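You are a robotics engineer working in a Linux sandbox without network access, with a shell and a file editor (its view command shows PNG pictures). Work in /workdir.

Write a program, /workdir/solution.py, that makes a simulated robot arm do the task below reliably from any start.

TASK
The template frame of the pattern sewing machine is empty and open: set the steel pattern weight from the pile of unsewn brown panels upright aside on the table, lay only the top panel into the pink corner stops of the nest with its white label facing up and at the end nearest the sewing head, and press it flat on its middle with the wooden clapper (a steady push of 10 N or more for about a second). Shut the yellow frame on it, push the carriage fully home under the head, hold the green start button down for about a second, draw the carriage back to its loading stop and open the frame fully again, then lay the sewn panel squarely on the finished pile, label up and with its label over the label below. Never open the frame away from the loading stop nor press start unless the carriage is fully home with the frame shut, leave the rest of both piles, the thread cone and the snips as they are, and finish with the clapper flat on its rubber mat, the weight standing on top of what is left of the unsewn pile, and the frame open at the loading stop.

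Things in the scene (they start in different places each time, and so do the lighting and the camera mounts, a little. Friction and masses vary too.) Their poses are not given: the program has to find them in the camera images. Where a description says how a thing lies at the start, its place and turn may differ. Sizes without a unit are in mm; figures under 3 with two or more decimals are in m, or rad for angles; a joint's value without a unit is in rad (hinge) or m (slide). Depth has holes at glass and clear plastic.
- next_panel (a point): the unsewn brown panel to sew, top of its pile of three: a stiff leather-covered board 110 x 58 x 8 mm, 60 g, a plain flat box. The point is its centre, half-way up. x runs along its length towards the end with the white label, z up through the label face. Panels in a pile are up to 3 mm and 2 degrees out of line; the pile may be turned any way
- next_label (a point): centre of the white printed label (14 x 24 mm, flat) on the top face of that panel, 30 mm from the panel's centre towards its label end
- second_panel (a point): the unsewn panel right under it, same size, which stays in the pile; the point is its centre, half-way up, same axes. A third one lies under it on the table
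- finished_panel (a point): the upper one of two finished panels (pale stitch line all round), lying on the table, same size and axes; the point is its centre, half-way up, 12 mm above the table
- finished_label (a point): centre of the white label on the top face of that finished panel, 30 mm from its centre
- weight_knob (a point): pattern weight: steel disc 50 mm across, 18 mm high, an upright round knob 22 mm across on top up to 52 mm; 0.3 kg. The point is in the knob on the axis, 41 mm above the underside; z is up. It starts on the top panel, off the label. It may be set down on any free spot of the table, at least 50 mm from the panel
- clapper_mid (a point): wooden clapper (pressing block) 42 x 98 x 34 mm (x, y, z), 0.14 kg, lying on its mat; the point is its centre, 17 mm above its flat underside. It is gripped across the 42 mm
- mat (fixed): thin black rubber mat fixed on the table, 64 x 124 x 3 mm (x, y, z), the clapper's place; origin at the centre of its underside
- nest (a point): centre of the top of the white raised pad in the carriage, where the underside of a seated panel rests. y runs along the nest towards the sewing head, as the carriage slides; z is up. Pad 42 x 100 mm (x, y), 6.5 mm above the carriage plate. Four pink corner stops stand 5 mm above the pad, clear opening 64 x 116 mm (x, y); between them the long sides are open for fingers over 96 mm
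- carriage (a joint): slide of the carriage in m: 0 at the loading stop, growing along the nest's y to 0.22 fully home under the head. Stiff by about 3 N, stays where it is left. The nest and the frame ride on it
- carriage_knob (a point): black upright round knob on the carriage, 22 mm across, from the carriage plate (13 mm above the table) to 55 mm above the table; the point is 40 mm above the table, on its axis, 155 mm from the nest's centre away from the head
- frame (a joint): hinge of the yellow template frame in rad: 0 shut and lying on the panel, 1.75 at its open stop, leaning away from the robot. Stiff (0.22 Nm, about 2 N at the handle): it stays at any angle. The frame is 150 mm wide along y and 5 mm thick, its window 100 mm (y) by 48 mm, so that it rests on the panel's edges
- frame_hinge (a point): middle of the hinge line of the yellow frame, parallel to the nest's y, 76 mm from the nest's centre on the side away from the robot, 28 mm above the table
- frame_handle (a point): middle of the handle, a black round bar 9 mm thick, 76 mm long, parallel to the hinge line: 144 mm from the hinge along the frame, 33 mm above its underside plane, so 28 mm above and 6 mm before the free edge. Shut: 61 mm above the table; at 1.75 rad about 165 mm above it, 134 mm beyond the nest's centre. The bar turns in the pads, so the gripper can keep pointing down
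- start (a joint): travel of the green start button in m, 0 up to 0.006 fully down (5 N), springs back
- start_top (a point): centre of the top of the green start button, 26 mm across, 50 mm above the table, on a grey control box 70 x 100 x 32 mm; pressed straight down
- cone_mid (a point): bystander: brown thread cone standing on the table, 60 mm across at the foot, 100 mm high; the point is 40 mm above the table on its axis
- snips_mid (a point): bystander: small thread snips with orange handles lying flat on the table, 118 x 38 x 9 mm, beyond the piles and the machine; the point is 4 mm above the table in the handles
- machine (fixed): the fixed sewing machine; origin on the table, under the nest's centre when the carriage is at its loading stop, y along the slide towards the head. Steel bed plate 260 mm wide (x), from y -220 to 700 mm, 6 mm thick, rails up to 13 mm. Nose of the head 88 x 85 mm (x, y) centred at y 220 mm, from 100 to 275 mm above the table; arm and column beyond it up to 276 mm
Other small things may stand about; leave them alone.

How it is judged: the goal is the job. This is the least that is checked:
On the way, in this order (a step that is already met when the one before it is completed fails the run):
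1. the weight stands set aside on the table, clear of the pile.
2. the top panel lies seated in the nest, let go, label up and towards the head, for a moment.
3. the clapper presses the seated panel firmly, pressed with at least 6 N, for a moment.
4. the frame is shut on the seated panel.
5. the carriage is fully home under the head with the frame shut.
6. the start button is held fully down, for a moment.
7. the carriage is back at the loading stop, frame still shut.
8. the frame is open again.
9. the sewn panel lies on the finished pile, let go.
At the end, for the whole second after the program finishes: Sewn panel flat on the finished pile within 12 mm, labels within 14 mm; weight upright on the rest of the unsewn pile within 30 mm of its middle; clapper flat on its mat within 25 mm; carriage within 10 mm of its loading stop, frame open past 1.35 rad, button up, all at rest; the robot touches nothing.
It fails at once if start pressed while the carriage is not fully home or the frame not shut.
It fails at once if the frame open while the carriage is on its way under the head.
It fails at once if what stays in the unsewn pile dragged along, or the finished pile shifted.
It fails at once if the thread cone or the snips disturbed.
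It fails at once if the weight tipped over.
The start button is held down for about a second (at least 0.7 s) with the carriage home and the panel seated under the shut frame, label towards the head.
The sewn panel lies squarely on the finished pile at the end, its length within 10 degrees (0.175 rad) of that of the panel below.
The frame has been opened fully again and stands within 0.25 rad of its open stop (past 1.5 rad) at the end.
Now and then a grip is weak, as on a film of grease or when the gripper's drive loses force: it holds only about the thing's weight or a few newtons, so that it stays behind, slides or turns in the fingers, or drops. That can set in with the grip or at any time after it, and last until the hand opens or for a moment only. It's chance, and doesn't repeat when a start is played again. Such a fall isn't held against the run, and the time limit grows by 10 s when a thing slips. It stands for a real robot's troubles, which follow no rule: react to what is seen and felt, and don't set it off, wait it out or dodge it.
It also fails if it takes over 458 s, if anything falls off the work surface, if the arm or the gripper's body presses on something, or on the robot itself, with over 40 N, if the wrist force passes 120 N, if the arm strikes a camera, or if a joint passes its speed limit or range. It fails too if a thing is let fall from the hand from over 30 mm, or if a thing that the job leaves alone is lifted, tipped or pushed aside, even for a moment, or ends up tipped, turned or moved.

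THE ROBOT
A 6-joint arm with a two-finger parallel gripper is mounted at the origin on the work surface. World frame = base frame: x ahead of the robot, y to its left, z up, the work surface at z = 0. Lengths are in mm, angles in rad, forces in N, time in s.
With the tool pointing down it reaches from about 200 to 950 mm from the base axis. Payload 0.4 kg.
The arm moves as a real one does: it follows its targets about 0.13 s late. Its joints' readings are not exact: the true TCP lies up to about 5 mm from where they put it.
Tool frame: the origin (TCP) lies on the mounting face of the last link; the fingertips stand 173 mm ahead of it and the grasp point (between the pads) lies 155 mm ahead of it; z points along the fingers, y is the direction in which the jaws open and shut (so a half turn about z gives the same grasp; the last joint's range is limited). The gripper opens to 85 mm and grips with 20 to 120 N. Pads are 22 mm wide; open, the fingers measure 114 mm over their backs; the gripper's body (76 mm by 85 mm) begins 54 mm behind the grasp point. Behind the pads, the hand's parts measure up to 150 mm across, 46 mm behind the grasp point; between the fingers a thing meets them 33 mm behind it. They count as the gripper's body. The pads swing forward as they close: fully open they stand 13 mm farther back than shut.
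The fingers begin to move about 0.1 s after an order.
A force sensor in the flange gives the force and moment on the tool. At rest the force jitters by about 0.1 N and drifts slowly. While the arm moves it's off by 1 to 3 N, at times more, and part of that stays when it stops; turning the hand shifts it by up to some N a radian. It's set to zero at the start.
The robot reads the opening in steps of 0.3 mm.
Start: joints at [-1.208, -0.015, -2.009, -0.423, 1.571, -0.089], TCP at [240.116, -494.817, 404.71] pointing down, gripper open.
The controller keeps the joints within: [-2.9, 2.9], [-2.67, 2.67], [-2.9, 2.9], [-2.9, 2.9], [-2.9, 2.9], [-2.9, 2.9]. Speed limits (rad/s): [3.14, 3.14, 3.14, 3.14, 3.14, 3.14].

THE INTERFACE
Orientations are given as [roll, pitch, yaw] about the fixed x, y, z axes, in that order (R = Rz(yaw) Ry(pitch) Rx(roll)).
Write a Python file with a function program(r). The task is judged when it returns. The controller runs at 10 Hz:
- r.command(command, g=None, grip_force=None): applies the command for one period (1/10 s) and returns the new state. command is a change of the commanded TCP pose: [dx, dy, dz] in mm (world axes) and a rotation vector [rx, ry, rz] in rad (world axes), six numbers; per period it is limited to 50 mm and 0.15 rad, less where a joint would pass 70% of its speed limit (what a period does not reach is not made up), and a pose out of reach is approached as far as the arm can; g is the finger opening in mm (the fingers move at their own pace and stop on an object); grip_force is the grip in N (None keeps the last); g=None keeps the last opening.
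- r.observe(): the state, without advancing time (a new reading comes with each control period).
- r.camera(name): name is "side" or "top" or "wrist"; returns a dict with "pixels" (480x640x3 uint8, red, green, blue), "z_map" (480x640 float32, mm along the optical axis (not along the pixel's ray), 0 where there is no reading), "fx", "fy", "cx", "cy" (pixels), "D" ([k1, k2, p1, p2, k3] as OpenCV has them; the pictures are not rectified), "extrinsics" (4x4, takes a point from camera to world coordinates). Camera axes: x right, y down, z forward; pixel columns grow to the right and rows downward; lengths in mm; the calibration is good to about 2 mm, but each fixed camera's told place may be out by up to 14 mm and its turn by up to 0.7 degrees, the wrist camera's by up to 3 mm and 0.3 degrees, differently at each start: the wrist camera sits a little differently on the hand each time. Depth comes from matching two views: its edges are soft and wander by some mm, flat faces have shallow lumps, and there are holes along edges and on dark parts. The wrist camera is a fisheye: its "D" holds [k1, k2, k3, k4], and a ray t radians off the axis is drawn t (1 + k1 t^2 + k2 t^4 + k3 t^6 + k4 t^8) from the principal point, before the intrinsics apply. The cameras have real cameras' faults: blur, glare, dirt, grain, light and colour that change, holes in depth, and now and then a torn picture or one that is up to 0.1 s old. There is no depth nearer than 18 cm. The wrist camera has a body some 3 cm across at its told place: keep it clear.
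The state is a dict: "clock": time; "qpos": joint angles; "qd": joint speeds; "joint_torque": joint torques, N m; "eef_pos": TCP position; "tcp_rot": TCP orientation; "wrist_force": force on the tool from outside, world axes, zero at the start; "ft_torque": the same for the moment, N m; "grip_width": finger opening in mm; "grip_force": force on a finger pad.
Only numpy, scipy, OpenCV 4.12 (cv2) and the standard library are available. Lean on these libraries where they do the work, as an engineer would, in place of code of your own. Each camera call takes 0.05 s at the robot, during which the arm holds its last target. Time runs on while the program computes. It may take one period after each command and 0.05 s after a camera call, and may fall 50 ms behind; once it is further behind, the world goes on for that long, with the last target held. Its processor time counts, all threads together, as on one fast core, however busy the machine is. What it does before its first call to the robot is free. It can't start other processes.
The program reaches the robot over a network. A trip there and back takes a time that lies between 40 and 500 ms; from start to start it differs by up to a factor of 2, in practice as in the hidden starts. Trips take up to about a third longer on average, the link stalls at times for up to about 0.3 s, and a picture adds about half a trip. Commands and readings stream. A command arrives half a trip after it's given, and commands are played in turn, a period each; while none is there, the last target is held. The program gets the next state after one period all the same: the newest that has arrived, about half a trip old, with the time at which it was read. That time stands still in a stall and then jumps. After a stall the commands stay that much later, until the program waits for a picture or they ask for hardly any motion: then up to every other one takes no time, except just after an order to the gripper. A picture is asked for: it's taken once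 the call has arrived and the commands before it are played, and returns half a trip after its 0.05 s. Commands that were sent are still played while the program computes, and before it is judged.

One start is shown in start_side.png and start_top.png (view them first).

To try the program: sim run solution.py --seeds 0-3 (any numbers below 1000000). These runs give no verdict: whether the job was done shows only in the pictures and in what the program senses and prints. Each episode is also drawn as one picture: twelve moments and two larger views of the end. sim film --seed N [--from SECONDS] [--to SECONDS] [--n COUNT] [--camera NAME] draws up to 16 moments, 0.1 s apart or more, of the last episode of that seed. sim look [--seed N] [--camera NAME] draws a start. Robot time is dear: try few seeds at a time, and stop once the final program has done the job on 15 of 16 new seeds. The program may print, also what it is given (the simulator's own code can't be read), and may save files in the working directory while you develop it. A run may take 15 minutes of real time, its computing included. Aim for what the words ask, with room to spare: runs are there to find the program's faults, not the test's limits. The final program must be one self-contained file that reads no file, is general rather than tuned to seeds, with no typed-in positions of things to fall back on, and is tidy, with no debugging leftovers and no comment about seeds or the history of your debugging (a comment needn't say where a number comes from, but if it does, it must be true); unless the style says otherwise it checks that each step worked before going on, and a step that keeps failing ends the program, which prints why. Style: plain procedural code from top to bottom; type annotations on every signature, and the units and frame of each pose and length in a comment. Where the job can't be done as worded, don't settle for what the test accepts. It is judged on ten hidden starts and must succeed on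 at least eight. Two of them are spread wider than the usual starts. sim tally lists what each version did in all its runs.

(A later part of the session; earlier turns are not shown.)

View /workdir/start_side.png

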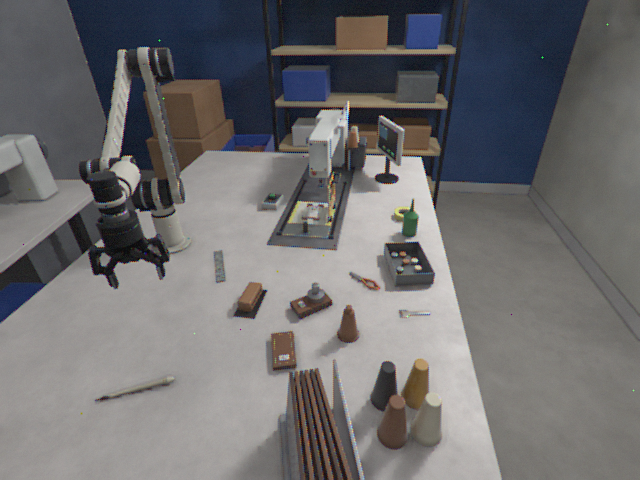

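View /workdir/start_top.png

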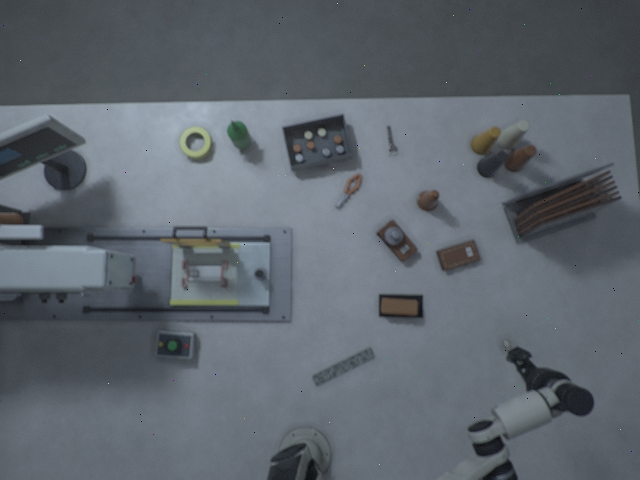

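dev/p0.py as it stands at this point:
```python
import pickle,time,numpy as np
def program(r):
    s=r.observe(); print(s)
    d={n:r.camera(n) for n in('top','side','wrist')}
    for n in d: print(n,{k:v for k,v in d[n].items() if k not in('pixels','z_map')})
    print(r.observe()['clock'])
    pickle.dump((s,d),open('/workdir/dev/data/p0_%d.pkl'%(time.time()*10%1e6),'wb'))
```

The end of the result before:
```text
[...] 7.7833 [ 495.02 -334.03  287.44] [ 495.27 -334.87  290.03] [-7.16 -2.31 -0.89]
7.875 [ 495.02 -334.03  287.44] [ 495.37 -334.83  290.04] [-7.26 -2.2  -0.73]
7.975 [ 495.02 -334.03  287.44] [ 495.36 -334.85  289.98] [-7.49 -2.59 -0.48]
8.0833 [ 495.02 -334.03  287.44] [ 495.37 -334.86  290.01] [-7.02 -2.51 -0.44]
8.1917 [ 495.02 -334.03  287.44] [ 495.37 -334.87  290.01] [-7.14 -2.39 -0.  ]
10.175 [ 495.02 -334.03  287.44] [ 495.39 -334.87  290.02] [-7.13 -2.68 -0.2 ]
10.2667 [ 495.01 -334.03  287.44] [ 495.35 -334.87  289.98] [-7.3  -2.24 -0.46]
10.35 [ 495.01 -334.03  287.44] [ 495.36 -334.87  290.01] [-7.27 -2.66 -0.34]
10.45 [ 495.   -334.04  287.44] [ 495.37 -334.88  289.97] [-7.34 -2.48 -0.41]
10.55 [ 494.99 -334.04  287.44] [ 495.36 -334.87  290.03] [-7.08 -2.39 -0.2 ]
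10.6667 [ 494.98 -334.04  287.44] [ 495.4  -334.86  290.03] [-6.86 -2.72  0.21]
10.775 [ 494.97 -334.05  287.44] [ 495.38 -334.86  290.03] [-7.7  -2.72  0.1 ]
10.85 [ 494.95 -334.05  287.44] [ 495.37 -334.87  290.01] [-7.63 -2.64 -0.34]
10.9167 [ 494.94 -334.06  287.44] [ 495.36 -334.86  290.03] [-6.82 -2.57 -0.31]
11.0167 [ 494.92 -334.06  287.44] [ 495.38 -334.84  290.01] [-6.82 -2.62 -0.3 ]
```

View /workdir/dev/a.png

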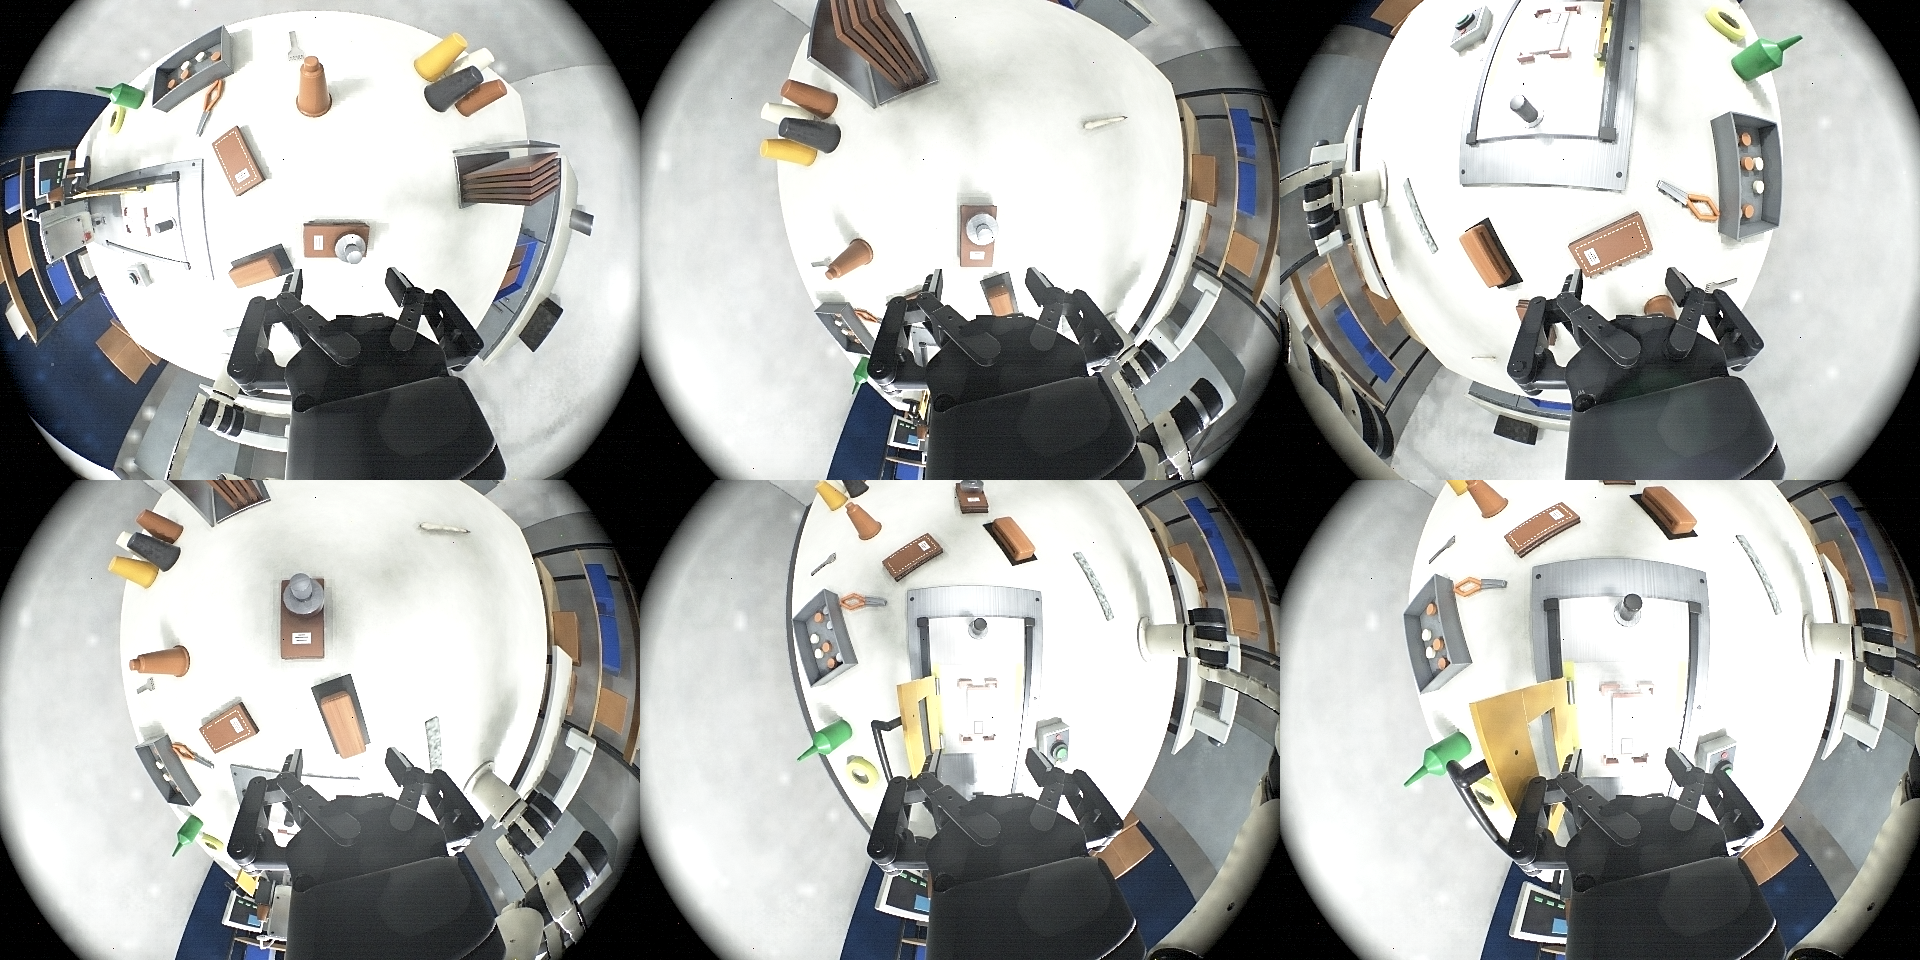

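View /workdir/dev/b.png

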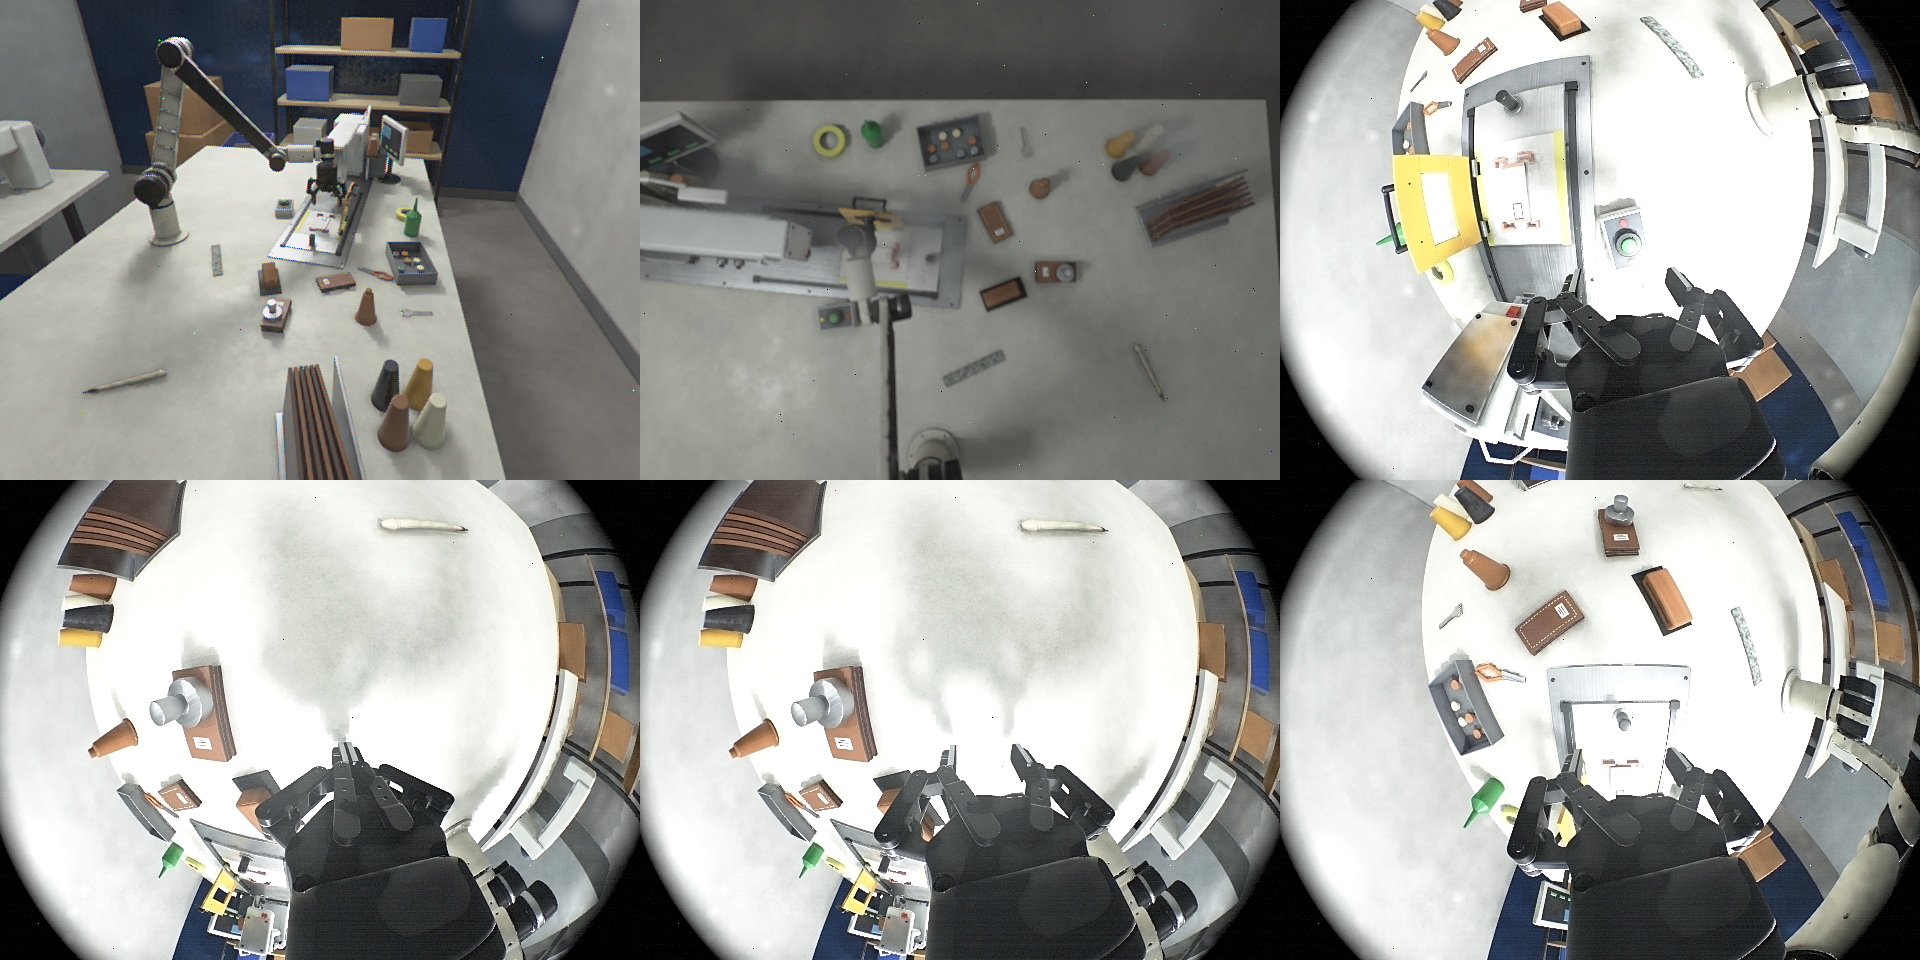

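```bash
cd /workdir; cat > dev/u.py <<'E'
import pickle,cv2,numpy as np
from scipy.spatial.transform import Rotation as Ro
np.set_printoptions(suppress=True,precision=2,linewidth=200)
def proj(c,P):
    T=c['extrinsics'];Q=(P-T[:3,3])@T[:3,:3]
    K=np.array([[c['fx'],0,c['cx']],[0,c['fy'],c['cy']],[0,0,1]])
    if len(c['D'])==4:
        rr=np.hypot(Q[...,0],Q[...,1]);t=np.arctan2(rr,Q[...,2]);D=c['D'];k=t*(1+D[0]*t**2+D[1]*t**4)/np.maximum(rr,1e-9)
        return np.stack([c['fx']*Q[...,0]*k+c['cx'],c['fy']*Q[...,1]*k+c['cy']],-1)
    return cv2.projectPoints(Q.reshape(-1,3),np.zeros(3),np.zeros(3),K,c['D'])[0].reshape(*P.shape[:-1],2)
def ortho(c,x,y,z,yaw=0,h=100,res=.33):
    a=np.arange(-h,h,res);U,V=np.meshgrid(a,-a)
    P=np.stack([x+U*np.cos(yaw)-V*np.sin(yaw),y+U*np.sin(yaw)+V*np.cos(yaw),np.full_like(U,z)],-1)
    m=proj(c,P).astype('f4');return cv2.remap(c['pixels'],m,None,cv2.INTER_CUBIC)[...,::-1].copy()
def grid(ims,n):
    ims=list(ims)
    while len(ims)%n: ims.append(np.zeros_like(ims[0]))
    return np.vstack([np.hstack(ims[i:i+n]) for i in range(0,len(ims),n)])
E
cat > dev/v3.py <<'E'
from u import *
L,P=pickle.load(open('dev/data/p1.pkl','rb'))
W=lambda k:P[k+'_wrist'][0]
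ims=[ortho(W(k),640,-171,16) for k in('fin0','fin2','knob')]+[ortho(W('nest1'),555,162,24.5,-.13),ortho(W('nest0'),555,162,24.5,-.13),ortho(W('pile1'),495,-335,24)]
cv2.imwrite('dev/a.png',grid(ims,3))
for k in('fin0','fin2','g0','btn'):
    c,s=P[k+'_wrist'];T=np.eye(4);T[:3,:3]=Ro.from_euler('xyz',s['tcp_rot']).as_matrix();T[:3,3]=s['eef_pos'];print((np.linalg.inv(T)@c['extrinsics']).round(3)[:3])
E
python3 dev/v3.py
```

View /workdir/dev/a.png

```text
[[ -0.    -0.95  -0.32  82.  ]
 [  1.    -0.     0.   -23.24]
 [ -0.    -0.32   0.95  30.66]]
[[ -0.    -0.95  -0.32  81.92]
 [  1.    -0.     0.   -22.95]
 [ -0.    -0.32   0.95  30.83]]
[[ -0.    -0.95  -0.32  81.97]
 [  1.    -0.     0.   -23.14]
 [ -0.    -0.32   0.95  30.59]]
[[ -0.    -0.95  -0.32  82.01]
 [  1.    -0.     0.   -23.15]
 [ -0.    -0.32   0.95  30.57]]
```

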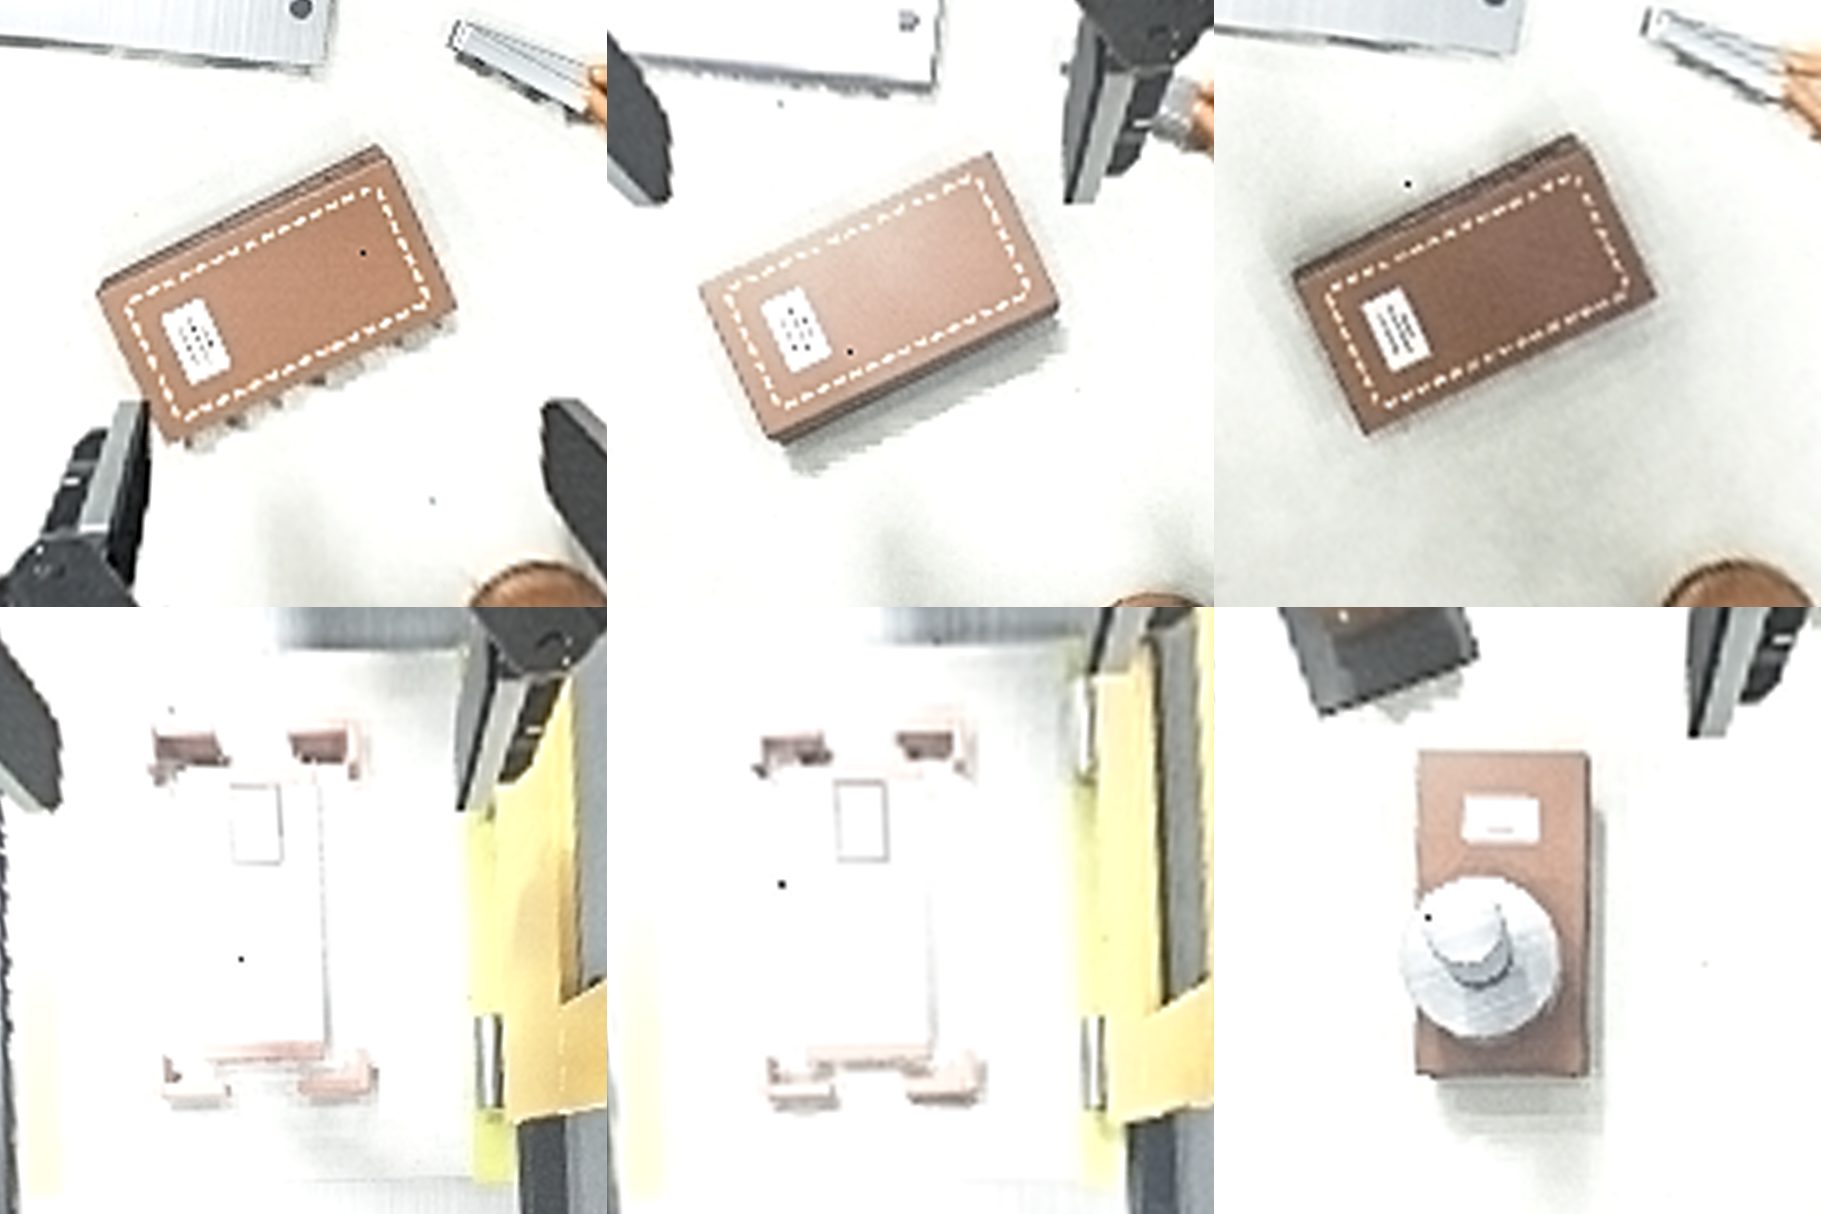

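```bash
cd /workdir; rm dev/data/p0_*; cat > dev/p0.py <<'E'
import pickle,time,numpy as np
def program(r):
    s=r.observe()
    d={n:r.camera(n) for n in('top','side')}
    t=r.observe()['clock']
    k=int(abs(d['top']['extrinsics'][0,3])*1000)%100000
    print(k,s['eef_pos'],s['tcp_rot'],t)
    pickle.dump((s,d),open('/workdir/dev/data/p0_%d.pkl'%k,'wb'))
E
sim run dev/p0.py --seeds 0-15 | grep -v -e peaks -e printed > dev/p0.log; cat dev/p0.log
cat > dev/v4.py <<'E'
from u import *
import re
ks=re.findall(r'^    (\d+) ',open('dev/p0.log').read(),re.M)
import os
for i,k in enumerate(ks): os.rename('dev/data/p0_%s.pkl'%k,'dev/data/s%d.pkl'%i)
ims=[pickle.load(open('dev/data/s%d.pkl'%i,'rb'))[1]['top']['pixels'][80:420,60:560,::-1] for i in range(16)]
cv2.imwrite('dev/a.png',grid(ims,4))
E
python3 dev/v4.py
```

View /workdir/dev/a.png

```text
seed 0: ran (2.5 s)
    56856 [ 239.78544662 -493.97990057  402.13439662] [ 3.14157717  0.00739467 -1.118893  ] 1.0
seed 1: ran (2.33 s)
    29456 [ 239.80227336 -493.9683369   402.09505113] [ 3.14159064  0.00744032 -1.11895142] 0.8583
seed 2: ran (2.13 s)
    47899 [ 239.82580906 -493.9610395   402.10171097] [ 3.14155285  0.00745414 -1.1189321 ] 0.7
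seed 3: ran (2.76 s)
    59998 [ 239.80893906 -493.95986921  402.08625003] [-3.14154375  0.00747139 -1.11891931] 1.25
seed 4: ran (2.38 s)
    32153 [ 239.80694531 -493.9669001   402.09195579] [-3.14158311  0.00748466 -1.11892187] 0.925
seed 5: ran (2.4 s)
    43563 [ 239.80894717 -493.95959062  402.12115172] [-3.14158595  0.00737341 -1.11886964] 0.9583
seed 6: ran (2.39 s)
    67193 [ 239.77839578 -493.97083262  402.11718075] [ 3.1415374   0.00741341 -1.11901253] 0.9333
seed 7: ran (2.41 s)
    24241 [ 239.79023162 -493.97534601  402.09725267] [-3.14158944  0.00740794 -1.11892286] 0.95
seed 8: ran (2.4 s)
    65386 [ 239.79764475 -493.94903984  402.06455415] [-3.14155487  0.00752846 -1.1189826 ] 0.9583
seed 9: ran (2.52 s)
    49041 [ 239.82241031 -493.95757135  402.13916831] [ 3.14154091  0.00743123 -1.11891128] 1.05
seed 10: ran (2.23 s)
    71023 [ 239.80465374 -493.97332141  402.06764299] [-3.14156899  0.00752599 -1.11890366] 0.775
seed 11: ran (2.47 s)
    36209 [ 239.82066034 -493.94849396  402.08594704] [-3.14157891  0.00741181 -1.11893825] 1.0083
seed 12: ran (2.6 s)
    48983 [ 239.81690143 -493.95745071  402.08303354] [-3.14157038  0.0074678  -1.11891082] 1.0833
seed 13: ran (2.12 s)
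    67781 [ 239.80889366 -493.96394427  402.11071579] [-3.14159241  0.00744697 -1.1189013 ] 0.6917
seed 14: ran (2.25 s)
    63591 [ 239.78006687 -493.96090938  402.04126382] [-3.14148238  0.00754547 -1.11898179] 0.825
seed 15: ran (2.41 s)
    45419 [ 239.77838443 -493.96950209  402.08143584] [ 3.14158546  0.00749576 -1.11898463] 0.9667
16 run
```

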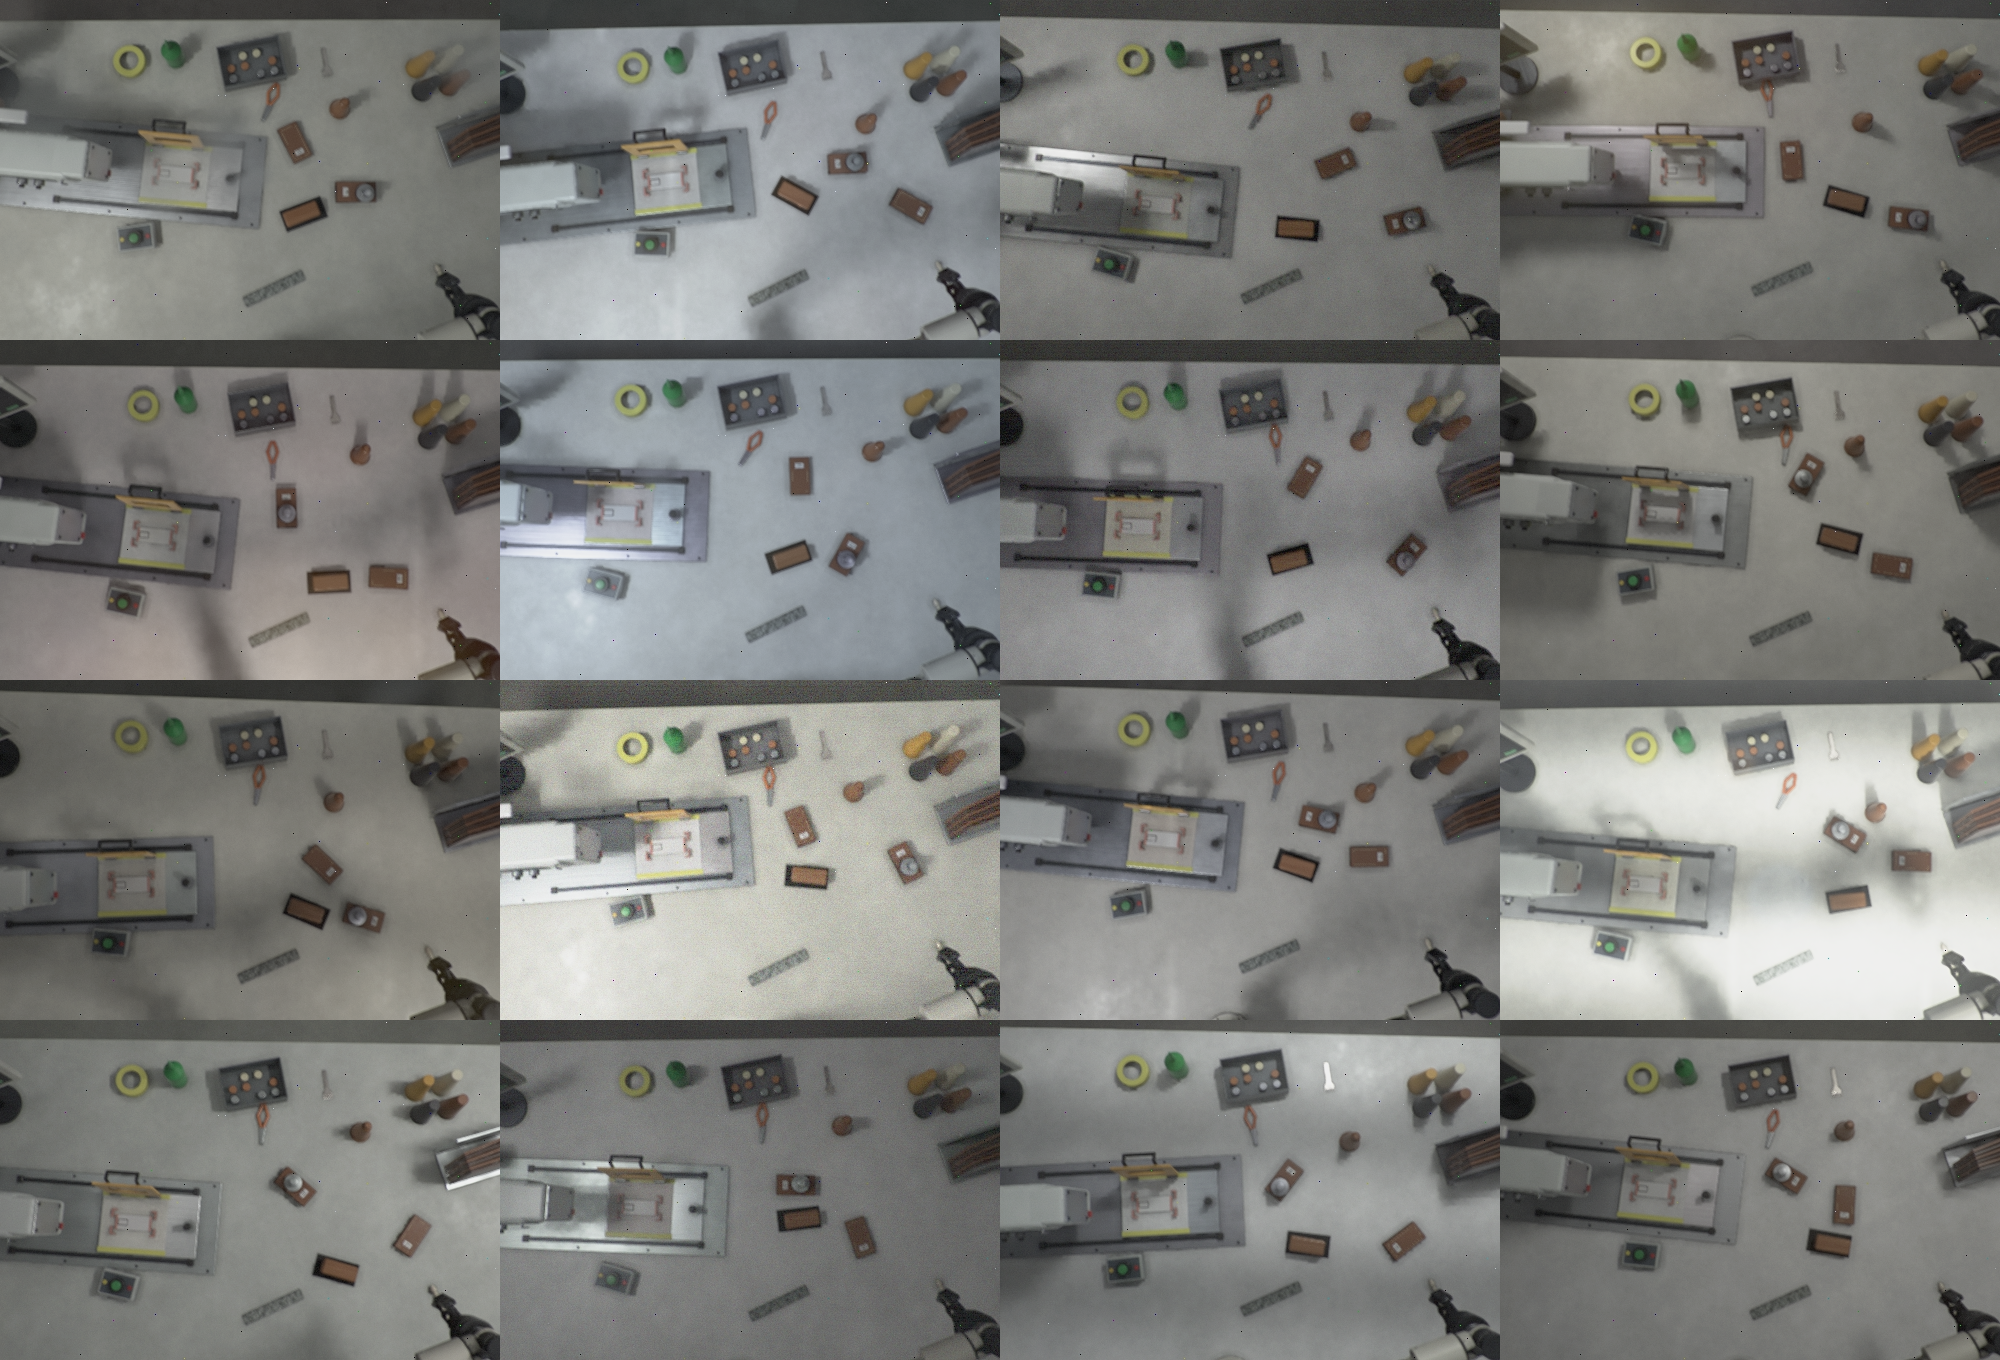

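```bash
cd /workdir; cat > dev/v5.py <<'E'
from u import *
def hm(c):
    K=np.array([[c['fx'],0,c['cx']],[0,c['fy'],c['cy']],[0,0,1]])
    v,u=np.mgrid[:480,:640];x=cv2.undistortPoints(np.stack([u,v],-1).reshape(-1,1,2).astype('f4'),K,c['D']).reshape(480,640,2)
    z=c['z_map'];P=np.dstack([x*z[...,None],z])@c['extrinsics'][:3,:3].T+c['extrinsics'][:3,3]
    ok=z>0;Q=P[ok&(abs(P[...,2])<30)&(P[...,0]>100)&(P[...,0]<950)&(abs(P[...,1])<700)][::7]
    A=np.c_[Q[:,:2],np.ones(len(Q))];m=np.ones(len(Q),bool)
    for t in(8,5,3,3):
        k=np.linalg.lstsq(A[m],Q[m,2],rcond=None)[0];m=abs(A@k-Q[:,2])<t
    print(k*[1000,1000,1],np.std((A@k-Q[:,2])[m]))
    h=P[...,2]-P[...,:2]@k[:2]-k[2];h[~ok]=-10
    return h
ims=[]
for i in (0,2,7,9,11,13):
    c=pickle.load(open('dev/data/s%d.pkl'%i,'rb'))[1]['top'];h=hm(c)
    ims.append(cv2.resize(cv2.applyColorMap(np.clip((h+10)*3,0,255).astype('u1'),cv2.COLORMAP_TURBO)[130:380,90:520],None,fx=2,fy=2,interpolation=0))
cv2.imwrite('dev/a.png',grid(ims,2))
E
python3 dev/v5.py
```

View /workdir/dev/a.png

```text
[-1.72  2.96  6.17] 1.6590017375300352
[4.94 3.52 4.11] 1.6634949958894532
[ 9.81  0.23 -5.51] 1.6676537212205003
[3.91 0.33 2.94] 1.683379496911092
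[-6.52  0.41  4.63] 1.6692630369918593
[10.14  4.09 -0.96] 1.6733275531471417
```

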